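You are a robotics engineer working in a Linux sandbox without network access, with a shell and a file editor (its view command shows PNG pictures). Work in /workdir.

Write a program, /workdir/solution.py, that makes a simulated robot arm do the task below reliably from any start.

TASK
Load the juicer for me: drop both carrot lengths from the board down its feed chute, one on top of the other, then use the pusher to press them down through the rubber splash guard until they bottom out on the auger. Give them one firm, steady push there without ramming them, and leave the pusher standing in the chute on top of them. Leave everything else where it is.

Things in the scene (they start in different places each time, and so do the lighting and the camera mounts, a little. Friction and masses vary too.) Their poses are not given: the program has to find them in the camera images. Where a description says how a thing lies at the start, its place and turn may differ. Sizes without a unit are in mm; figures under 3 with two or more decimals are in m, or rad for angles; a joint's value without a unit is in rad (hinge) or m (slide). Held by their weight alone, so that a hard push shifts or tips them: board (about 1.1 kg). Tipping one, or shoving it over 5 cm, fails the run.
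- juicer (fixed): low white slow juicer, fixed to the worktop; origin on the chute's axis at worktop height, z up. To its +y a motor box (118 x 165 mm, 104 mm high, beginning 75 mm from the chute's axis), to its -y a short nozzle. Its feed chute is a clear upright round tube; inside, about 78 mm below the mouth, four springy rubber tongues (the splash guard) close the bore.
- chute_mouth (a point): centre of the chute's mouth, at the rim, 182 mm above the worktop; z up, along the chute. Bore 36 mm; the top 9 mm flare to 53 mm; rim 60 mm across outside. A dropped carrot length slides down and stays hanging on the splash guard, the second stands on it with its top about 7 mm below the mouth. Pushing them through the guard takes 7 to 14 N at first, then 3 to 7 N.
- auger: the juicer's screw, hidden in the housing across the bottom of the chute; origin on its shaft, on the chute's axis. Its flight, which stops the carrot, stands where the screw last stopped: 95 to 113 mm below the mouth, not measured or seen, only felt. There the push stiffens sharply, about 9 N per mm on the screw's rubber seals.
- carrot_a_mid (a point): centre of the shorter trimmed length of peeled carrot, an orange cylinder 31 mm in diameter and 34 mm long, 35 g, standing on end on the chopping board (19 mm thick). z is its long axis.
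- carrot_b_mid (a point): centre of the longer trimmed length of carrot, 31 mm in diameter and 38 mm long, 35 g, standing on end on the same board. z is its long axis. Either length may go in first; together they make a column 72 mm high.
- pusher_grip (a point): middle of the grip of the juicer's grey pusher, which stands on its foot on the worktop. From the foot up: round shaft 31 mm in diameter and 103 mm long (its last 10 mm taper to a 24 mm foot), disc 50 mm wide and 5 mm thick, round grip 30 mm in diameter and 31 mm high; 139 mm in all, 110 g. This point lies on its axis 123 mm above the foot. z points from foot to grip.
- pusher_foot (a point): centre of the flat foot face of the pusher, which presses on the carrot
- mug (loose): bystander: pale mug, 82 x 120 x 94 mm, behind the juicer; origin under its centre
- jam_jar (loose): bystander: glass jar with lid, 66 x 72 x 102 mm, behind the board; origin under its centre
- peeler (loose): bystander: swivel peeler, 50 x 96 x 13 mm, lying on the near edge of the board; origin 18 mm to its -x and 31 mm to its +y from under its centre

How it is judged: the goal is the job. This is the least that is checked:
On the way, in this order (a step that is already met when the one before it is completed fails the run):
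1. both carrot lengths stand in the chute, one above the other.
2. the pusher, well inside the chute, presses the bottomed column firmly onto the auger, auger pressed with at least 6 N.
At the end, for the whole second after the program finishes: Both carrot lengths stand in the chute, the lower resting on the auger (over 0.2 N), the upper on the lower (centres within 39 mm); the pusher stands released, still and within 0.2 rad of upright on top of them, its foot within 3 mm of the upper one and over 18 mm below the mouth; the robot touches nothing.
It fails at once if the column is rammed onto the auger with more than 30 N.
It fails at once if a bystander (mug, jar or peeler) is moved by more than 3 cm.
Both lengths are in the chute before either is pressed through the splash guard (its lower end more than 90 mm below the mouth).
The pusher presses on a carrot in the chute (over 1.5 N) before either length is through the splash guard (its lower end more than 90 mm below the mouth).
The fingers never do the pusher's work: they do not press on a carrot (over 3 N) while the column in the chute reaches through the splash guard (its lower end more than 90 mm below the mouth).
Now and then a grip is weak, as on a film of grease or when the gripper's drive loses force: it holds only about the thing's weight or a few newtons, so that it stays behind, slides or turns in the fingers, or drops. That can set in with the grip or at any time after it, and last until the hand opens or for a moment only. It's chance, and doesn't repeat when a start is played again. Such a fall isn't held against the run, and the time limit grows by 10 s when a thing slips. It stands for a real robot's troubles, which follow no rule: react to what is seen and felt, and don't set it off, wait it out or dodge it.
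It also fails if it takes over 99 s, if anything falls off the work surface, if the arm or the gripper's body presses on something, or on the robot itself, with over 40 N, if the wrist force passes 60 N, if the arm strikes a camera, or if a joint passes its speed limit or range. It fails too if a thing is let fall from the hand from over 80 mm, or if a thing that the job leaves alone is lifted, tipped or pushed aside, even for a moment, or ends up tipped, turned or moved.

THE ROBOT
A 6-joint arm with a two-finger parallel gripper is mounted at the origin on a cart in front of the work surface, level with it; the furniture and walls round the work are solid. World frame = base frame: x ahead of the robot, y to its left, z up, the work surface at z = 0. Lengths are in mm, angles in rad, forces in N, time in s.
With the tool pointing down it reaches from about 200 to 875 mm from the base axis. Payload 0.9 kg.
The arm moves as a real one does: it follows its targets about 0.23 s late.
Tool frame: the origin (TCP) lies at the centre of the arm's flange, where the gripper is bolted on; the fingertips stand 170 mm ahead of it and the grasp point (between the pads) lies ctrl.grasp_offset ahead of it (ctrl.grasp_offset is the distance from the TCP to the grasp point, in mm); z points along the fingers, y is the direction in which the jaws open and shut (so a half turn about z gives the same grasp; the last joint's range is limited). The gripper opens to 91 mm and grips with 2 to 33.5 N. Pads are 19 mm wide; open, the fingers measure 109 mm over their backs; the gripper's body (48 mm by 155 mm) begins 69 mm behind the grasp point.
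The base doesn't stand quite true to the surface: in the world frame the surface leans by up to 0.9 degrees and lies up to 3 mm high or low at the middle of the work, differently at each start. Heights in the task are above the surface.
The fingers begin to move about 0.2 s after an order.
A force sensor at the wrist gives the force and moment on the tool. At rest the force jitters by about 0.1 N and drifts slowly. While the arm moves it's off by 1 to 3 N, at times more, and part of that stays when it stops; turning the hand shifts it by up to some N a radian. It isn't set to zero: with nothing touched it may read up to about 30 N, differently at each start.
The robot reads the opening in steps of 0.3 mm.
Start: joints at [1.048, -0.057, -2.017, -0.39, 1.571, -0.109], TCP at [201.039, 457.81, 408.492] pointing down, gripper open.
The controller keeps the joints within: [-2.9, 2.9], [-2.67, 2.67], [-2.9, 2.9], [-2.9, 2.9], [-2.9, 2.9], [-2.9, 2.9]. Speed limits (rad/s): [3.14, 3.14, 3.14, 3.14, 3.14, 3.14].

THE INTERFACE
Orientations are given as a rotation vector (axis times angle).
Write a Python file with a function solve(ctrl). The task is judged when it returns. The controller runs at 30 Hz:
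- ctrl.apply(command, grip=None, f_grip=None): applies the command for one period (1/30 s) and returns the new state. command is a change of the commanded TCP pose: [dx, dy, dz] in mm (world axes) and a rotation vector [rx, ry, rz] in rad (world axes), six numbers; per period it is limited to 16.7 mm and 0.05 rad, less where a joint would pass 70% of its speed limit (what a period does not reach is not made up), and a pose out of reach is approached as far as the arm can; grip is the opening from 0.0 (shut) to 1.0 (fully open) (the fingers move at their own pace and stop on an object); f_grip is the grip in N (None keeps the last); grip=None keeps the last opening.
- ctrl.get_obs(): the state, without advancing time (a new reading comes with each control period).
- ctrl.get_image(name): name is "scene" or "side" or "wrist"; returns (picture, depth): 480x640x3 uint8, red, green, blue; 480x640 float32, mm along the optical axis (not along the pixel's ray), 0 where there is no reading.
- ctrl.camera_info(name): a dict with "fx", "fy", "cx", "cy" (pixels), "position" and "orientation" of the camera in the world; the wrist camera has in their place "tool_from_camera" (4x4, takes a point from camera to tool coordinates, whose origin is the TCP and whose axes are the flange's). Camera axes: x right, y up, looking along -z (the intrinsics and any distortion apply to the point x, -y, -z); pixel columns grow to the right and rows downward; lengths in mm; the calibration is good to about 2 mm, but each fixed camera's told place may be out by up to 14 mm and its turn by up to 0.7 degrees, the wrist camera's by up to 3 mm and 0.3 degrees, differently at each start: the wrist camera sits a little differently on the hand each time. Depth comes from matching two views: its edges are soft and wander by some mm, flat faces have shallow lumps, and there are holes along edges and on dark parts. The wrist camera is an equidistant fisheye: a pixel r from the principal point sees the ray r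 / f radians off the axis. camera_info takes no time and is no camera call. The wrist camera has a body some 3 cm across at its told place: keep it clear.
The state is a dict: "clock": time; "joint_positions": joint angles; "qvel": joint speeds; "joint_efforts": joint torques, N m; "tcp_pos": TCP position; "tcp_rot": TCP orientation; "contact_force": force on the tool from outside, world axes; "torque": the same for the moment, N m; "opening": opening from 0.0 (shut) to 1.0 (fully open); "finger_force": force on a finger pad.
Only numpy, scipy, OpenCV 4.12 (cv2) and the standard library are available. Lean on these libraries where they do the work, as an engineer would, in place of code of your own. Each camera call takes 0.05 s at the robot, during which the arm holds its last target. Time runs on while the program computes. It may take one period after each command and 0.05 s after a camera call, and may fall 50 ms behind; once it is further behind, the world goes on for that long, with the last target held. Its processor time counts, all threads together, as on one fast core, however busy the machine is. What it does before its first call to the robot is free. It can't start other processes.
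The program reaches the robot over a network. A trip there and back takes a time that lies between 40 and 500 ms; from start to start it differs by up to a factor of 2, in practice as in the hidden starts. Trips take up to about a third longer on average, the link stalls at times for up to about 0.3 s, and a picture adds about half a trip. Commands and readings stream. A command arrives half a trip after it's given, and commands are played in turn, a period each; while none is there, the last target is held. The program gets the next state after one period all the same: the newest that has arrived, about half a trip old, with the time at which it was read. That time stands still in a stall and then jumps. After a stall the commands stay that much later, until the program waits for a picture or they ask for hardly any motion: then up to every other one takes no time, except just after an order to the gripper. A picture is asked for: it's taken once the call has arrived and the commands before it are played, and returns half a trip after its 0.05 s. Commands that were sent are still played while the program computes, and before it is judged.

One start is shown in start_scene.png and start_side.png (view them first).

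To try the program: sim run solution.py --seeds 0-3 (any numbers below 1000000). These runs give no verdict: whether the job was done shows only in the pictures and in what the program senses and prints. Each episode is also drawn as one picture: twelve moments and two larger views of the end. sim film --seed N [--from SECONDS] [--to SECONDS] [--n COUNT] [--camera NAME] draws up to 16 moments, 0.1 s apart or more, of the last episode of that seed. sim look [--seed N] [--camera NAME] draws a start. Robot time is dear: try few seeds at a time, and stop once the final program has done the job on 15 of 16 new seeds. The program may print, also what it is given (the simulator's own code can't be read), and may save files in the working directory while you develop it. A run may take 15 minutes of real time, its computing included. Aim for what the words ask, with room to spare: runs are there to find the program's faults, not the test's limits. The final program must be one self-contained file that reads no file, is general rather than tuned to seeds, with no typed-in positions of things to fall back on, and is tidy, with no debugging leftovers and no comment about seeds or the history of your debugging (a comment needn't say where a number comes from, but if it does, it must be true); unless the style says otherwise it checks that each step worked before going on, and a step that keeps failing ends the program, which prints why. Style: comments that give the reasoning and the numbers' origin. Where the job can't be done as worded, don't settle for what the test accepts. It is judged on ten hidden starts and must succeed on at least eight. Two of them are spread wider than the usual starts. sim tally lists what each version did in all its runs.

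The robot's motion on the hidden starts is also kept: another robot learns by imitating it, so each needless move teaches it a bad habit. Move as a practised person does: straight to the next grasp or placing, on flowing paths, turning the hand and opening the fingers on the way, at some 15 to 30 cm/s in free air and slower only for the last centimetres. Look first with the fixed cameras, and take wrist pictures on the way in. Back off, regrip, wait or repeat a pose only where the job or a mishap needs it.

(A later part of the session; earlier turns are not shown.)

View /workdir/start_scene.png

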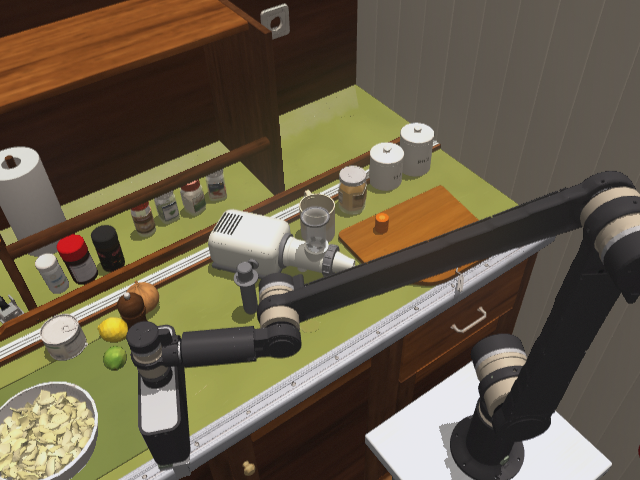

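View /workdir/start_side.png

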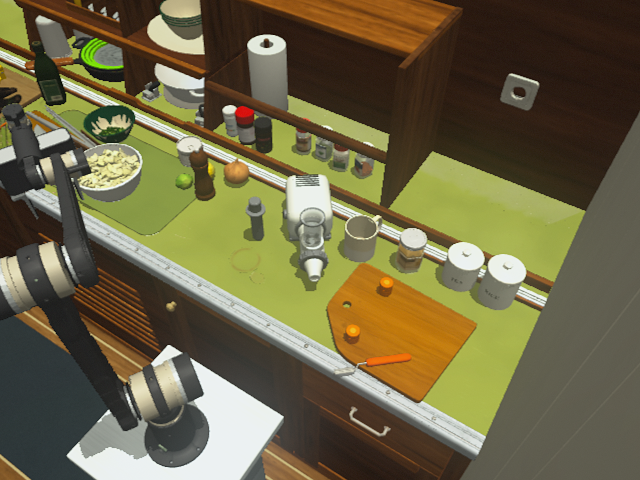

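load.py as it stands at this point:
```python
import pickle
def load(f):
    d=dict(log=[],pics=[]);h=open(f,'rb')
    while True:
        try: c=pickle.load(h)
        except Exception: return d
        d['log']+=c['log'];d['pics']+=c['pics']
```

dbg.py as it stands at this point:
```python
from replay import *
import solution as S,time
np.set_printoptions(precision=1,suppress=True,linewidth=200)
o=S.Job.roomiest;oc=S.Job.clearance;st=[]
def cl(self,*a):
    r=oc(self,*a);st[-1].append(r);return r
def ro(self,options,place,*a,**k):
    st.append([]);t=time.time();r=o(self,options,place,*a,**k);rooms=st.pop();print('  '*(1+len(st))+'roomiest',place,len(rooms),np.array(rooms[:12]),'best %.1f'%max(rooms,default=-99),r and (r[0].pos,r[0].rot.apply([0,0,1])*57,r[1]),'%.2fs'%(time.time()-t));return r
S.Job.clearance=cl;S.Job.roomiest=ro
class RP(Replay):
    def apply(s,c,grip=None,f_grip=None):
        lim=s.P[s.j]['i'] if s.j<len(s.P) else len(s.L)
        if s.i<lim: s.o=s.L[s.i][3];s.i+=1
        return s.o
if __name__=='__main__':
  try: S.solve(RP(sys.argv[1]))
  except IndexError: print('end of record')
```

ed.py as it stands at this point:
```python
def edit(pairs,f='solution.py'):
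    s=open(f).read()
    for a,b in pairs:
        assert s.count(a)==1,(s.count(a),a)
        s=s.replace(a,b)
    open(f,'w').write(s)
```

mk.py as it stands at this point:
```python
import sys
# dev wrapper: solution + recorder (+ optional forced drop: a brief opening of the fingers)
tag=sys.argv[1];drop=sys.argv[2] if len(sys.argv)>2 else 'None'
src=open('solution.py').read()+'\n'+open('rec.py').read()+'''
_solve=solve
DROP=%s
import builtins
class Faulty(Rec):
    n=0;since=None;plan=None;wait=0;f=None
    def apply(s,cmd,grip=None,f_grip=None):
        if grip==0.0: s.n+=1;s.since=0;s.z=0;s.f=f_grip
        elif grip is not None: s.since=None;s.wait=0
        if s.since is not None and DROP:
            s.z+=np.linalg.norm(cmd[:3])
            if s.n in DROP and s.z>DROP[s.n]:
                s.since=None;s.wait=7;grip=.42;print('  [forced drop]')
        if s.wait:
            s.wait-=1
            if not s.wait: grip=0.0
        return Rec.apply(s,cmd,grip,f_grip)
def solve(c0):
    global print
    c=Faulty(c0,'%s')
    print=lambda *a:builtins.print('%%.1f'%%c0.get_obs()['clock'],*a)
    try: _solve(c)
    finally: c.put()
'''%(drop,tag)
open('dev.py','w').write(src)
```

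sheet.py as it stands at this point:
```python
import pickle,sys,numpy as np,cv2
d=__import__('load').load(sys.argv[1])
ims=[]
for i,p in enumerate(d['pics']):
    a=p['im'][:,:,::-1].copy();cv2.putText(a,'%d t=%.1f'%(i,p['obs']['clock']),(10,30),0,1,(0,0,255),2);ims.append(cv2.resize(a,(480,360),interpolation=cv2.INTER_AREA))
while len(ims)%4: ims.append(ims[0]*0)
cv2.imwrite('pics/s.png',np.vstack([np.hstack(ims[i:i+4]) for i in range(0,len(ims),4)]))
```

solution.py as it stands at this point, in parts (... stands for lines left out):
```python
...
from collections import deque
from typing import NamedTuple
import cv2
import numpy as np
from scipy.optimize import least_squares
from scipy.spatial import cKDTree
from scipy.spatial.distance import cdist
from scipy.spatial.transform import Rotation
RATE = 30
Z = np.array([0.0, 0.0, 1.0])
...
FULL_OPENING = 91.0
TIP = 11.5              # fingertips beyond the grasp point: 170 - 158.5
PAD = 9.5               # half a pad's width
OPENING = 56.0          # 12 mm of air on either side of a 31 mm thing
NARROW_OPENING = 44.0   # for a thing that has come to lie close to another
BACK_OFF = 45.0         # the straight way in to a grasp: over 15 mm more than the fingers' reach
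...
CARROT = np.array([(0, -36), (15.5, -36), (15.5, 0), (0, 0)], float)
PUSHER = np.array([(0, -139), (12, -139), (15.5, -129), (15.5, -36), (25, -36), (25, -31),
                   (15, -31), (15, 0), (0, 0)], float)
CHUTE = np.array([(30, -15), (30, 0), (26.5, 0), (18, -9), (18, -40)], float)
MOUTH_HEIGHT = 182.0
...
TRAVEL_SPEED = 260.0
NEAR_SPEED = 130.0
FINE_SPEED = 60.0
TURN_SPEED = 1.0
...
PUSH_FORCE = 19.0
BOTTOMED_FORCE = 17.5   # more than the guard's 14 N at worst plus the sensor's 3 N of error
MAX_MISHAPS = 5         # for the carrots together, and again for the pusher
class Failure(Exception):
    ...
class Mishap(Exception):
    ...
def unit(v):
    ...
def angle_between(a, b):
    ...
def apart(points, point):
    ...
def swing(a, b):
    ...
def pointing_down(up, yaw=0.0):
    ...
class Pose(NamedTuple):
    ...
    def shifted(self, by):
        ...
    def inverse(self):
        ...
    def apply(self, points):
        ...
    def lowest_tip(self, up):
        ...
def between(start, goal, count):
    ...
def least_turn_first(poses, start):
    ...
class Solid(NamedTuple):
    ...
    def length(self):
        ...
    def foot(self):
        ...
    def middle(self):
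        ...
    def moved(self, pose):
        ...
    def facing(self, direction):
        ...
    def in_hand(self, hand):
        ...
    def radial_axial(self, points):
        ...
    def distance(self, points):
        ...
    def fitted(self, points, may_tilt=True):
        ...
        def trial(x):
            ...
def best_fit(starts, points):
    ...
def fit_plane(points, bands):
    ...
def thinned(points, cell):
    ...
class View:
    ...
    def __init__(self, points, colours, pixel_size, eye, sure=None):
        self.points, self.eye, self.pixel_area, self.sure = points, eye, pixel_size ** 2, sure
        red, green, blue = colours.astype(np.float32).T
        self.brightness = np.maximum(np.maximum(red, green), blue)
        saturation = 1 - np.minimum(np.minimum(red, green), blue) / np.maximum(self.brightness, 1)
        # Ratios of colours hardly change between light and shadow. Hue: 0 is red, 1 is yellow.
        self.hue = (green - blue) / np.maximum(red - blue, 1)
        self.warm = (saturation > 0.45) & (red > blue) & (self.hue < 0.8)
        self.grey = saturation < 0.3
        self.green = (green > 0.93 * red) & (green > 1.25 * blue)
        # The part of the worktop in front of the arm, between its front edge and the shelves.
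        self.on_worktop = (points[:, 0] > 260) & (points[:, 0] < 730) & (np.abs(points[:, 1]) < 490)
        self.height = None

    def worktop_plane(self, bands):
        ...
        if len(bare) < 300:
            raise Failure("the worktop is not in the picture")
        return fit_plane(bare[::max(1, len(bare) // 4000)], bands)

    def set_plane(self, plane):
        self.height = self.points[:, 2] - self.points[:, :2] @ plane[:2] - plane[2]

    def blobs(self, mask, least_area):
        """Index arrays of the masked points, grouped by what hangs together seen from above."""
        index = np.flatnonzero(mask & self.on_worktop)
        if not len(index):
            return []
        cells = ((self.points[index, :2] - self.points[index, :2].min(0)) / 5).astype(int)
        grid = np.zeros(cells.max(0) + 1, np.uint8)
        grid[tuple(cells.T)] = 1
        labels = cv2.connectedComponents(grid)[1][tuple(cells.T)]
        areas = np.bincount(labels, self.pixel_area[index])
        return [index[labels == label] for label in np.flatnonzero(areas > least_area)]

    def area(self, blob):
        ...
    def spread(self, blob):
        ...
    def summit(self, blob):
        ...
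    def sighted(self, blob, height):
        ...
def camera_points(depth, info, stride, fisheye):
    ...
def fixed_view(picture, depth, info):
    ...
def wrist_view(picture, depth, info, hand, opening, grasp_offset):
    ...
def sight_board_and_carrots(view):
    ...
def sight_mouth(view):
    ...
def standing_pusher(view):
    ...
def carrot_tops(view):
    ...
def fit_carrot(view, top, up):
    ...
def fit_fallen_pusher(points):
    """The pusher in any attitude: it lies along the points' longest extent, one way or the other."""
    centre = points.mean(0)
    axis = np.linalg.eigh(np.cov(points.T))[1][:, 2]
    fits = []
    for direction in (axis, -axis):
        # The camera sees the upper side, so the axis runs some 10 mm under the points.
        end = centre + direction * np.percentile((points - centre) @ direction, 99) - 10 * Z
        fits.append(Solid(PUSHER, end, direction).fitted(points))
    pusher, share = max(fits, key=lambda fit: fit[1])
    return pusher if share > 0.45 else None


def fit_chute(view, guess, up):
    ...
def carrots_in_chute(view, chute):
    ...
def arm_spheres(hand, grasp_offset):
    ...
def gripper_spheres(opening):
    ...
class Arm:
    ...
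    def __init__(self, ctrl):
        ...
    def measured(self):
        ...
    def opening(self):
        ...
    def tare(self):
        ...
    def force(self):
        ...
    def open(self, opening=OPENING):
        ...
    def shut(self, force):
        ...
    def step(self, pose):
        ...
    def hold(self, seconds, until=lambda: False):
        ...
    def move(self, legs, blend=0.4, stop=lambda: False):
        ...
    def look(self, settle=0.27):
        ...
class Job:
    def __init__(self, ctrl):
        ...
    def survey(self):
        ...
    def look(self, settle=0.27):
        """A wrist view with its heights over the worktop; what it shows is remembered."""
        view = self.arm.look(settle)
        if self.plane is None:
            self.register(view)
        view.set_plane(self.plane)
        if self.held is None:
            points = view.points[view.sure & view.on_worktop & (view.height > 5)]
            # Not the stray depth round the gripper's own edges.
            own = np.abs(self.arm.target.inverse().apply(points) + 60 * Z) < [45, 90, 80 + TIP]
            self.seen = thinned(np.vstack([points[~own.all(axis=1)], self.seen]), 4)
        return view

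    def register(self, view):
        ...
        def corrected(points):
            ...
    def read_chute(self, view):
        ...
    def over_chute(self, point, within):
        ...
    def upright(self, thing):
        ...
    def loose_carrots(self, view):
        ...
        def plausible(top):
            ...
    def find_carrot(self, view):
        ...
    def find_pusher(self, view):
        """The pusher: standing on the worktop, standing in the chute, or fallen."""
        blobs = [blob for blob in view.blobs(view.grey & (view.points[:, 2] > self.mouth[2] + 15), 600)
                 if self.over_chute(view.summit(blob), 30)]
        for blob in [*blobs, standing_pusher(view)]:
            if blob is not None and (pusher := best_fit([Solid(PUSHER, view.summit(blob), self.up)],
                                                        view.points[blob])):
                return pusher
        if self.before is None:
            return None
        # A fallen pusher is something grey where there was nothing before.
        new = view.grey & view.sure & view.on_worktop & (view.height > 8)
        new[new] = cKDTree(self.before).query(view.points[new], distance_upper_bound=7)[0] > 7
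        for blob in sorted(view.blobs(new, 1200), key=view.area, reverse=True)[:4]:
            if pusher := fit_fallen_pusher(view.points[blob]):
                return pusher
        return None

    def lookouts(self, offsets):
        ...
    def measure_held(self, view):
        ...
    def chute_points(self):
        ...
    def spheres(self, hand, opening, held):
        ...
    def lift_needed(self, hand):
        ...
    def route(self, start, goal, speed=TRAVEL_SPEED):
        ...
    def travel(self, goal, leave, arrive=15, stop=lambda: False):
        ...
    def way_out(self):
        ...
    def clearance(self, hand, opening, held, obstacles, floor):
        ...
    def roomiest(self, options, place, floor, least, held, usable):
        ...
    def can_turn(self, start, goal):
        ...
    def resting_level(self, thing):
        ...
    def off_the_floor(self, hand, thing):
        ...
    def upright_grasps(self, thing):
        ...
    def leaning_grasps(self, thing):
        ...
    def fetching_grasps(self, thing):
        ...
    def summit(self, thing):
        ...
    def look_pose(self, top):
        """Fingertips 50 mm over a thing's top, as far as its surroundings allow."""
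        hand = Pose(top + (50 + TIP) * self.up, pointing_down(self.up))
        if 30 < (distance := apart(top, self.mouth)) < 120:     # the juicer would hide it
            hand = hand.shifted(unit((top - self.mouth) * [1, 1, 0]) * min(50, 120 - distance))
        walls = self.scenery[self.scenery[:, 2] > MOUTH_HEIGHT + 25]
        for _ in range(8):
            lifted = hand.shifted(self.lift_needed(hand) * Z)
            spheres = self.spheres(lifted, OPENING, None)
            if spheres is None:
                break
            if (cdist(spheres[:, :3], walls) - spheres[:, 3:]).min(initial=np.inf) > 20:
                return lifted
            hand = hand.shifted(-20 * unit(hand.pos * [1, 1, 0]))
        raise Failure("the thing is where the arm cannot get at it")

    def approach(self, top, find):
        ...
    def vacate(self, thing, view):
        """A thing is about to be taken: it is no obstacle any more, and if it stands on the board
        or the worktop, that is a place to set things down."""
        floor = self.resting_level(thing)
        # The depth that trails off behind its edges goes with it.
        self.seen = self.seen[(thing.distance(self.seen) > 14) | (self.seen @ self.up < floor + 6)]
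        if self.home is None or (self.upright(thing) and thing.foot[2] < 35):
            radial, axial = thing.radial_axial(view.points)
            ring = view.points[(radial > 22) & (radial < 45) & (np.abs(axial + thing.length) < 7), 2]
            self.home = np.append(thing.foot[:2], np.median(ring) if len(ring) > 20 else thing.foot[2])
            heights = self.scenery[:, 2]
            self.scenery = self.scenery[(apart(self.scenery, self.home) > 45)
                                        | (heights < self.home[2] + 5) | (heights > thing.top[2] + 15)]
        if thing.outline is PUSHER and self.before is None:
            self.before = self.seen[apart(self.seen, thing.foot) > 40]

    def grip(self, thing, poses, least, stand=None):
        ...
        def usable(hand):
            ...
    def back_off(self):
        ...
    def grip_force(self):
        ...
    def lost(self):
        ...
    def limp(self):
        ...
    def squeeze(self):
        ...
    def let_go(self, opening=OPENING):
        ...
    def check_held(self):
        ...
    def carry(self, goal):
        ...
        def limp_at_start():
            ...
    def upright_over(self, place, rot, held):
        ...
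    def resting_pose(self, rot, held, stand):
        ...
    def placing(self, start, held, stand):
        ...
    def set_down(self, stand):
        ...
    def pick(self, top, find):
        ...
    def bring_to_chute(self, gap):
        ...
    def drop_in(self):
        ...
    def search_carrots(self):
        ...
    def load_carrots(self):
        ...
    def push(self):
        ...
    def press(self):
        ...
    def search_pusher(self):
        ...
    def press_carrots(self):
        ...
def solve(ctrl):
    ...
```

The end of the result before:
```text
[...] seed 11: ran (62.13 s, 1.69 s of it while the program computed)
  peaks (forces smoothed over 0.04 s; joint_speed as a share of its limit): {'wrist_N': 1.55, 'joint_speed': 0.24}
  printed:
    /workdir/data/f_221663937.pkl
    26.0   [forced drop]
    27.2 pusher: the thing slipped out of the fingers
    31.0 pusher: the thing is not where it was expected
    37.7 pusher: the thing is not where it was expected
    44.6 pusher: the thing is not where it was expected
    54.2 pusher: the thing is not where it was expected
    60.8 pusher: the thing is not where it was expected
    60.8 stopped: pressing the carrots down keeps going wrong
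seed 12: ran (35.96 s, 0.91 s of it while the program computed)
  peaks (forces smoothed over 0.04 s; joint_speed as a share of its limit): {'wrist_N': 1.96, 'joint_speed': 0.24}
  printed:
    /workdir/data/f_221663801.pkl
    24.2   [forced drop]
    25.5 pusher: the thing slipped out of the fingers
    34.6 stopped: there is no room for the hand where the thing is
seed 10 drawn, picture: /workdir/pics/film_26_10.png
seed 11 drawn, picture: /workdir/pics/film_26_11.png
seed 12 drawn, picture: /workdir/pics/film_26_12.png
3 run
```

```bash
cd /workdir; cat > sheet.py <<'E'
import sys,numpy as np,cv2
from load import load
ims=[]
for a in sys.argv[1:]:
    f,*r=a.split(':');d=load(f);lo=int(r[0]) if r else 0;hi=int(r[1]) if len(r)>1 else 99
    for i,p in list(enumerate(d['pics']))[lo:hi]:
        a=p['im'][:,:,::-1].copy();cv2.putText(a,'%d t=%.1f'%(i,p['obs']['clock']),(10,30),0,1,(0,0,255),2);ims.append(cv2.resize(a,(480,360),interpolation=cv2.INTER_AREA))
    while len(ims)%4: ims.append(ims[0]*0)
cv2.imwrite('pics/s.png',np.vstack([np.hstack(ims[i:i+4]) for i in range(0,len(ims),4)]))
E
python3 sheet.py data/f_221663693.pkl:7:15 data/f_221663937.pkl:7:11 data/f_221663801.pkl:7:15; for f in data/f_*; do python3 dbg.py $f; done
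```

View /workdir/pics/s.png

```text
  roomiest [ 524.5 -208.3   29.6] 1 [26.9] best 26.9 (array([ 524.7, -208.5,   40.1]), array([ -0.6,   0.8, -57. ]), 56.0) 0.01s
  roomiest [ 542.2 -326.8   32.4] 1 [inf] best inf (array([ 542.3, -327. ,   42.9]), array([ -0.6,   0.8, -57. ]), 56.0) 0.01s
  roomiest [465.5 163.1  71.1] 1 [inf] best inf (array([464.6, 162.8, 124.1]), array([ -0.6,   0.8, -57. ]), 56.0) 0.01s
pusher: the thing slipped out of the fingers
pusher: the thing is not where it was expected
  roomiest [714.8 158.1  -0.2] 12 [-11.1 -11.1 -13.7 -13.7 -13.1 -16.3 -14.  -14.  -15.6 -15.6 -11.1 -16.3] best -11.1 None 0.03s
    roomiest [466.7 163.4   1.6] 1 [41.6] best 41.6 (array([466.7, 151.6,  29.4]), array([ -0.9, -13.4, -55.4]), 56.0) 0.01s
    roomiest [466.7 163.4   1.6] 1 [41.6] best 41.6 (array([466.7, 151.6,  29.4]), array([ -0.9, -13.4, -55.4]), 56.0) 0.01s
    roomiest [466.7 163.4   1.6] 1 [29.1] best 29.1 (array([466.7, 151.6,  29.4]), array([ -4.5, -12.8, -55.4]), 56.0) 0.01s
  roomiest [714.8 158.1  -0.2] 14 [-13.1   1.9 -10.9 -13.1 -10.9   1.9  -9.7 -11.3 -11.9  -9.7 -11.9 -11.3] best 13.6 (array([714.5, 146.6,  -0.3]), array([ -4.5, -12.8, -55.4]), 56.0) 0.07s
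pusher: the fingers met something on the way in
end of record
  roomiest [ 448.1 -184.6   40.3] 1 [48.9] best 48.9 (array([ 448.2, -184.4,   50.8]), array([  0.5,  -0.1, -57. ]), 56.0) 0.01s
  roomiest [ 519.5 -219.4   37. ] 1 [inf] best inf (array([ 519.3, -219.2,   47.5]), array([  0.5,  -0.1, -57. ]), 56.0) 0.01s
  roomiest [367.3 314.6  69.8] 1 [inf] best inf (array([365.5, 315.5, 122.8]), array([  0.5,  -0.1, -57. ]), 56.0) 0.01s
pusher: the thing slipped out of the fingers
  roomiest [623.8  86.6  91.5] 12 [-2.8 -1.9 -1.7 -inf -inf -inf -2.3 -1.8 -2.  -inf -inf -inf] best -1.7 None 0.02s
  roomiest [623.8  86.6  91.5] 84 [-4.2 -3.8 -4.2 -4.2 -4.2 -3.8 -3.4 -3.7 -4.  -3.4 -inf -3.7] best -1.2 None 0.17s
stopped: there is no room for the hand where the thing is
  roomiest [ 426.  -233.4   29.3] 1 [inf] best inf (array([ 425.9, -233.3,   39.8]), array([  0.2,  -0.3, -57. ]), 56.0) 0.01s
  roomiest [ 524.4 -425.    34.1] 1 [32.1] best 32.1 (array([ 524.3, -425. ,   44.6]), array([  0.2,  -0.3, -57. ]), 56.0) 0.01s
  roomiest [460.2 305.6  63.8] 1 [inf] best inf (array([459.4, 306.7, 116.7]), array([  0.2,  -0.3, -57. ]), 56.0) 0.01s
pusher: the thing slipped out of the fingers
pusher: the thing is not where it was expected
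pusher: the thing is not where it was expected
pusher: the thing is not where it was expected
pusher: the thing is not where it was expected
pusher: the thing is not where it was expected
stopped: pressing the carrots down keeps going wrong
```

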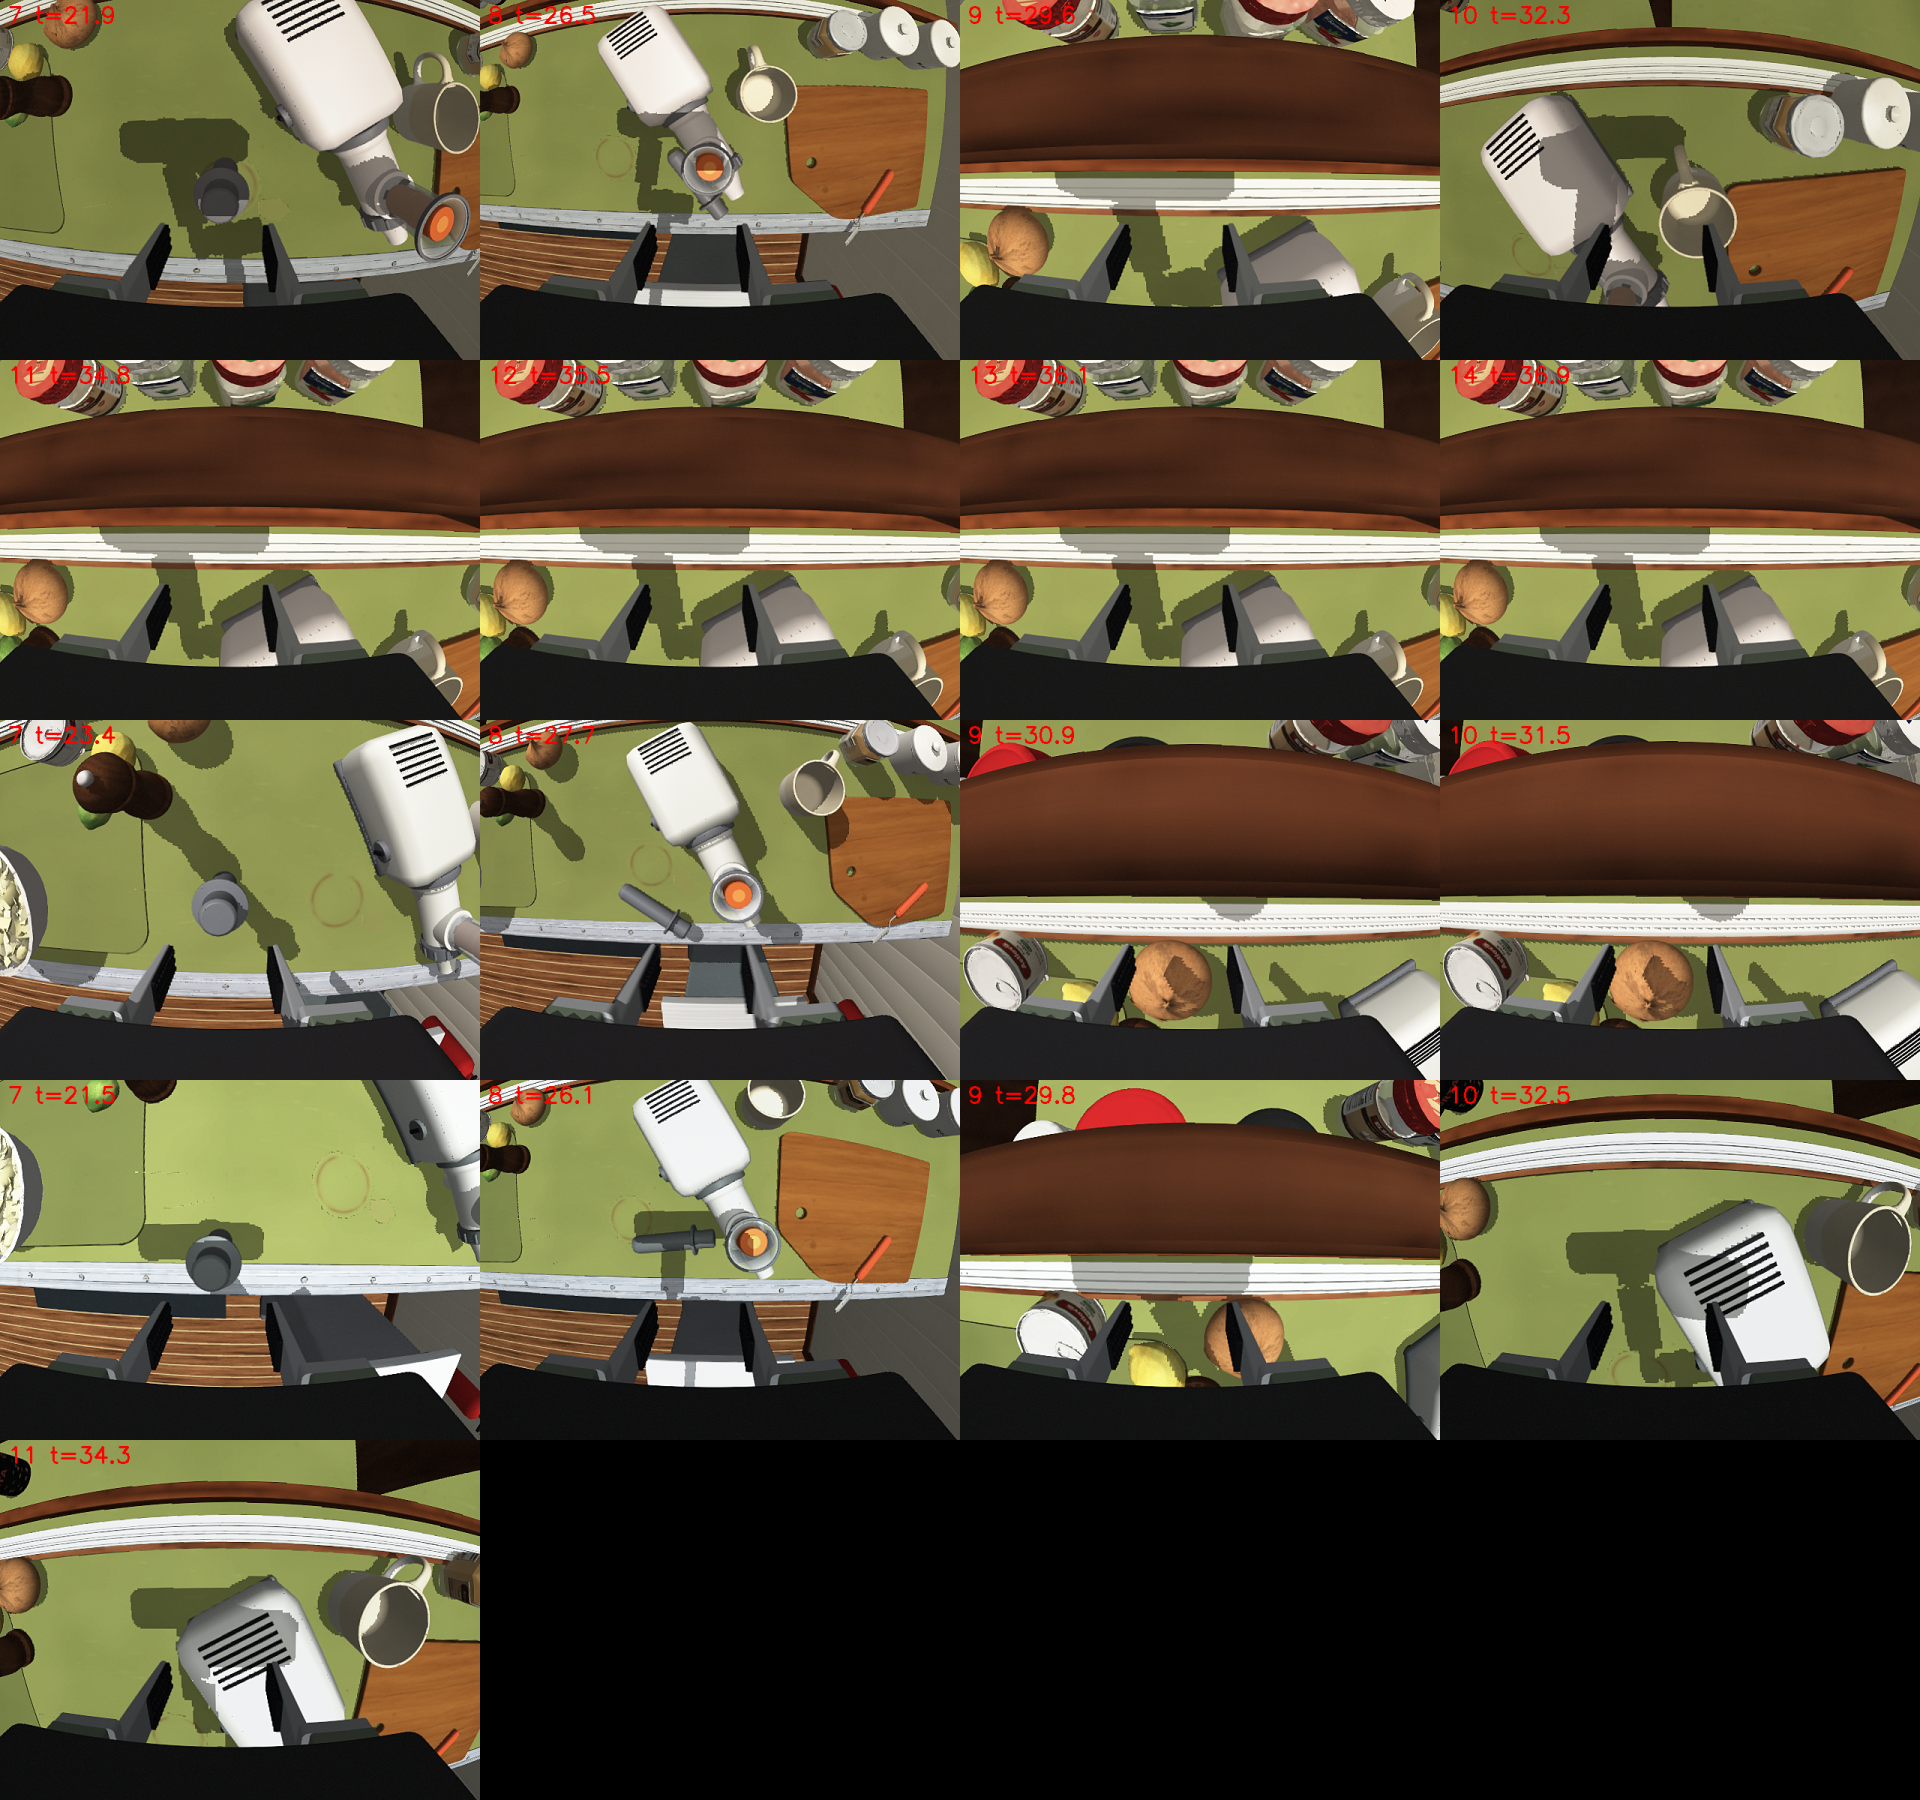

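```bash
cd /workdir; python3 - <<'E'
from ed import edit
edit([
('''        # A fallen pusher is something grey where there was nothing before.
        new = view.grey & view.sure & view.on_worktop & (view.height > 8)
        new[new] = cKDTree(self.before).query(view.points[new], distance_upper_bound=7)[0] > 7
        for blob in sorted(view.blobs(new, 1200), key=view.area, reverse=True)[:4]:
            if pusher := fit_fallen_pusher(view.points[blob]):
                return pusher
        return None
''','''        # A fallen pusher is something grey and long where bare worktop or board was seen before.
        bare = cKDTree(self.before[self.height(self.before) < 22, :2])
        new = view.grey & view.sure & view.on_worktop & (view.height > 12)
        points = view.points[new]
        new[new] = ((bare.query(points[:, :2], distance_upper_bound=12)[0] < 12)
                    & (cKDTree(self.before).query(points, distance_upper_bound=8)[0] > 8))
        for blob in sorted(view.blobs(new, 1000, cell=8), key=view.area, reverse=True)[:3]:
            pusher = fit_fallen_pusher(view.points[blob])
            # It cannot lie in the worktop, nor float over it.
            if pusher and -6 < self.resting_level(pusher) - self.plane[2] < 24:
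                return pusher
        return None

    def height(self, points):
        return points[:, 2] - points[:, :2] @ self.plane[:2] - self.plane[2]
'''),
('def blobs(self, mask, least_area):','def blobs(self, mask, least_area, cell=5):'),
('.min(0)) / 5).astype(int)','.min(0)) / cell).astype(int)'),
('''view.points[view.sure & view.on_worktop & (view.height > 5)]''','''view.points[view.sure & (view.height > -5) & (apart(view.points, view.eye) < 400)]'''),
('(points[:, 0] < 730)','(points[:, 0] < 700)'),
('''            self.before = self.seen[apart(self.seen, thing.foot) > 40]
''','''            self.before = self.seen.copy()
            self.before[apart(self.before, thing.foot) < 45, 2] = self.home[2]
            self.before = np.vstack([self.before, self.home + np.mgrid[-20:21:10, -20:21:10, :1]
                                     .reshape(3, -1).T])
'''),
('''    return pusher if share > 0.45 else None''','''    return pusher if share > 0.55 and np.ptp(points @ axis) > 90 else None'''),
('''        walls = self.scenery[self.scenery[:, 2] > MOUTH_HEIGHT + 25]
''','''        walls = self.scenery[self.scenery[:, 2] > MOUTH_HEIGHT + 10]
'''),
('.min(initial=np.inf) > 20:','.min(initial=np.inf) > 25:'),
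])
E
cat > d4.py <<'E'
from dbg import *
import cv2
S.Job.clearance=oc;S.Job.roomiest=o
class Stop(Exception):pass
ff=S.fit_fallen_pusher
def f2(p):
    r=ff(p);print('     blob',len(p),p.mean(0),np.ptp(p,axis=0),r and (r.top,r.axis*57,np.mean(np.abs(r.distance(p))<1.5).round(2)));return r
S.fit_fallen_pusher=f2
def sp(self):
    c=self.ctrl
    while c.j<len(c.P):
        c.i=c.P[c.j]['i'];self.arm.state=c.P[c.j]['obs'];j=c.j
        v=self.look();t=time.time();p=self.find_pusher(v);print(j,p and (p.top,p.axis*57,self.resting_level(p)-self.plane[2]),'%.2f'%(time.time()-t))
    raise Stop
S.Job.search_pusher=sp
try:S.solve(RP(sys.argv[1]))
except Stop:pass
E
for f in data/f_*; do echo $f; python3 d4.py $f; done
```

```text
data/f_221663693.pkl
pusher: the thing slipped out of the fingers
8 None 0.03
     blob 293 [580.7 -75.6  46.7] [21.3 39.9 76.6] None
9 None 0.09
10 None 0.03
11 None 0.02
12 None 0.02
13 None 0.02
14 None 0.02
data/f_221663801.pkl
pusher: the thing slipped out of the fingers
     blob 362 [409.2  81.3  47.5] [ 33.7 123.6 339.3] None
8 None 0.12
9 None 0.02
10 None 0.03
11 None 0.02
data/f_221663937.pkl
pusher: the thing slipped out of the fingers
     blob 315 [366.4 151.2  30.2] [ 80.2 112.1  26.1] (array([324.4,  93.3,  24. ]), array([-29.7, -48.3,   6. ]), np.float64(0.89))
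8 (array([324.4,  93.3,  24. ]), array([-29.7, -48.3,   6. ]), np.float64(1.0532548568681417)) 0.08
     blob 625 [633.9 141.2  57.4] [42.6 66.6 85.1] None
9 None 0.12
     blob 651 [633.7 141.1  57.1] [44.  71.3 80.8] None
10 None 0.12
     blob 293 [376.8 144.8  31.1] [ 67.2 112.8  25.3] (array([339.5,  81.6,  24.4]), array([-26.2, -50.3,   6. ]), np.float64(0.87))
11 (array([339.5,  81.6,  24.4]), array([-26.2, -50.3,   6. ]), np.float64(1.4438506986628337)) 0.09
     blob 399 [625.6  58.6  53.7] [53.5 19.4 84.5] None
12 None 0.11
     blob 365 [625.9  58.4  52.9] [48.7 17.  82.7] None
13 None 0.12
     blob 305 [376.8 145.2  31.6] [ 65.7 112.5  23.6] (array([339.7,  80.7,  25.1]), array([-26. , -50.3,   6.1]), np.float64(0.89))
14 (array([339.7,  80.7,  25.1]), array([-26. , -50.3,   6.1]), np.float64(1.840705824798066)) 0.10
     blob 392 [624.1  57.7  56.4] [54.4 20.9 85.4] None
15 None 0.11
     blob 433 [625.6  57.8  57.6] [57.2 22.1 84.3] None
16 None 0.12
     blob 276 [376.3 143.6  31.7] [ 67.4 110.   22.3] (array([341.5,  83.6,  24.3]), array([-26. , -50.4,   5.9]), np.float64(0.87))
17 (array([341.5,  83.6,  24.3]), array([-26. , -50.4,   5.9]), np.float64(1.3978471287053704)) 0.08
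     blob 549 [618.   54.8  55.2] [62.1 26.6 86.3] None
18 None 0.13
19 None 0.02
20 None 0.02
     blob 292 [377.5 145.1  31.4] [ 66.2 109.8  24.8] (array([342.8,  82.9,  24.2]), array([-25.2, -50.8,   5.9]), np.float64(0.88))
21 (array([342.8,  82.9,  24.2]), array([-25.2, -50.8,   5.9]), np.float64(1.2896074750254467)) 0.08
22 None 0.02
```

```bash
cd /workdir; python3 - <<'E'
from ed import edit
edit([
('view.on_worktop & (view.height > 12)\n','view.on_worktop & (view.height > 12) & (view.height < 145)\n'),
])
E
python3 d4.py data/f_221663801.pkl; python3 mk.py g "{3:150}"; sim run dev.py --seeds 10-12
```

```text
pusher: the thing slipped out of the fingers
     blob 354 [408.8  82.   40.3] [ 28.3 123.6  25.6] (array([412.8,  16.5,  32.7]), array([  6.5, -56.3,   5.6]), np.float64(0.88))
8 (array([412.8,  16.5,  32.7]), array([  6.5, -56.3,   5.6]), np.float64(0.9465714017589103)) 0.09
9 None 0.02
10 None 0.03
11 None 0.02
seed 10: ran (32.74 s, 0.47 s of it while the program computed)
  peaks (forces smoothed over 0.04 s; joint_speed as a share of its limit): {'wrist_N': 2.08, 'joint_speed': 0.22}
  printed:
    /workdir/data/g_221873875.pkl
    24.7   [forced drop]
    25.9 pusher: the thing slipped out of the fingers
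    31.3 stopped: there is no room for the hand where the thing is
seed 11: ran (66.44 s, 0.81 s of it while the program computed)
  peaks (forces smoothed over 0.04 s; joint_speed as a share of its limit): {'wrist_N': 18.32, 'joint_speed': 0.49}
  printed:
    /workdir/data/g_221873958.pkl
    26.4   [forced drop]
    27.5 pusher: the thing slipped out of the fingers
    35.2 it is in a tight corner: fetching it out
    42.7 it has fallen over: standing it up
    62.3 pushed with 18.9 N, foot 41.0 mm under the mouth
    65.1 pusher left with its foot 37.5 mm under the mouth, leaning 0.02 rad
    65.1 done: both carrots are down on the auger, with the pusher standing on them
seed 12: ran (64.12 s, 0.7 s of it while the program computed)
  peaks (forces smoothed over 0.04 s; joint_speed as a share of its limit): {'wrist_N': 19.57, 'joint_speed': 0.4}
  printed:
    /workdir/data/g_221873964.pkl
    24.3   [forced drop]
    25.5 pusher: the thing slipped out of the fingers
    31.7 it is in a tight corner: fetching it out
    40.0 it has fallen over: standing it up
    59.6 pushed with 18.8 N, foot 37.5 mm under the mouth
    62.7 pusher left with its foot 34.6 mm under the mouth, leaning 0.02 rad
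    62.7 done: both carrots are down on the auger, with the pusher standing on them
seed 10 drawn, picture: /workdir/pics/film_29_10.png
seed 11 drawn, picture: /workdir/pics/film_29_11.png
seed 12 drawn, picture: /workdir/pics/film_29_12.png
3 run
```

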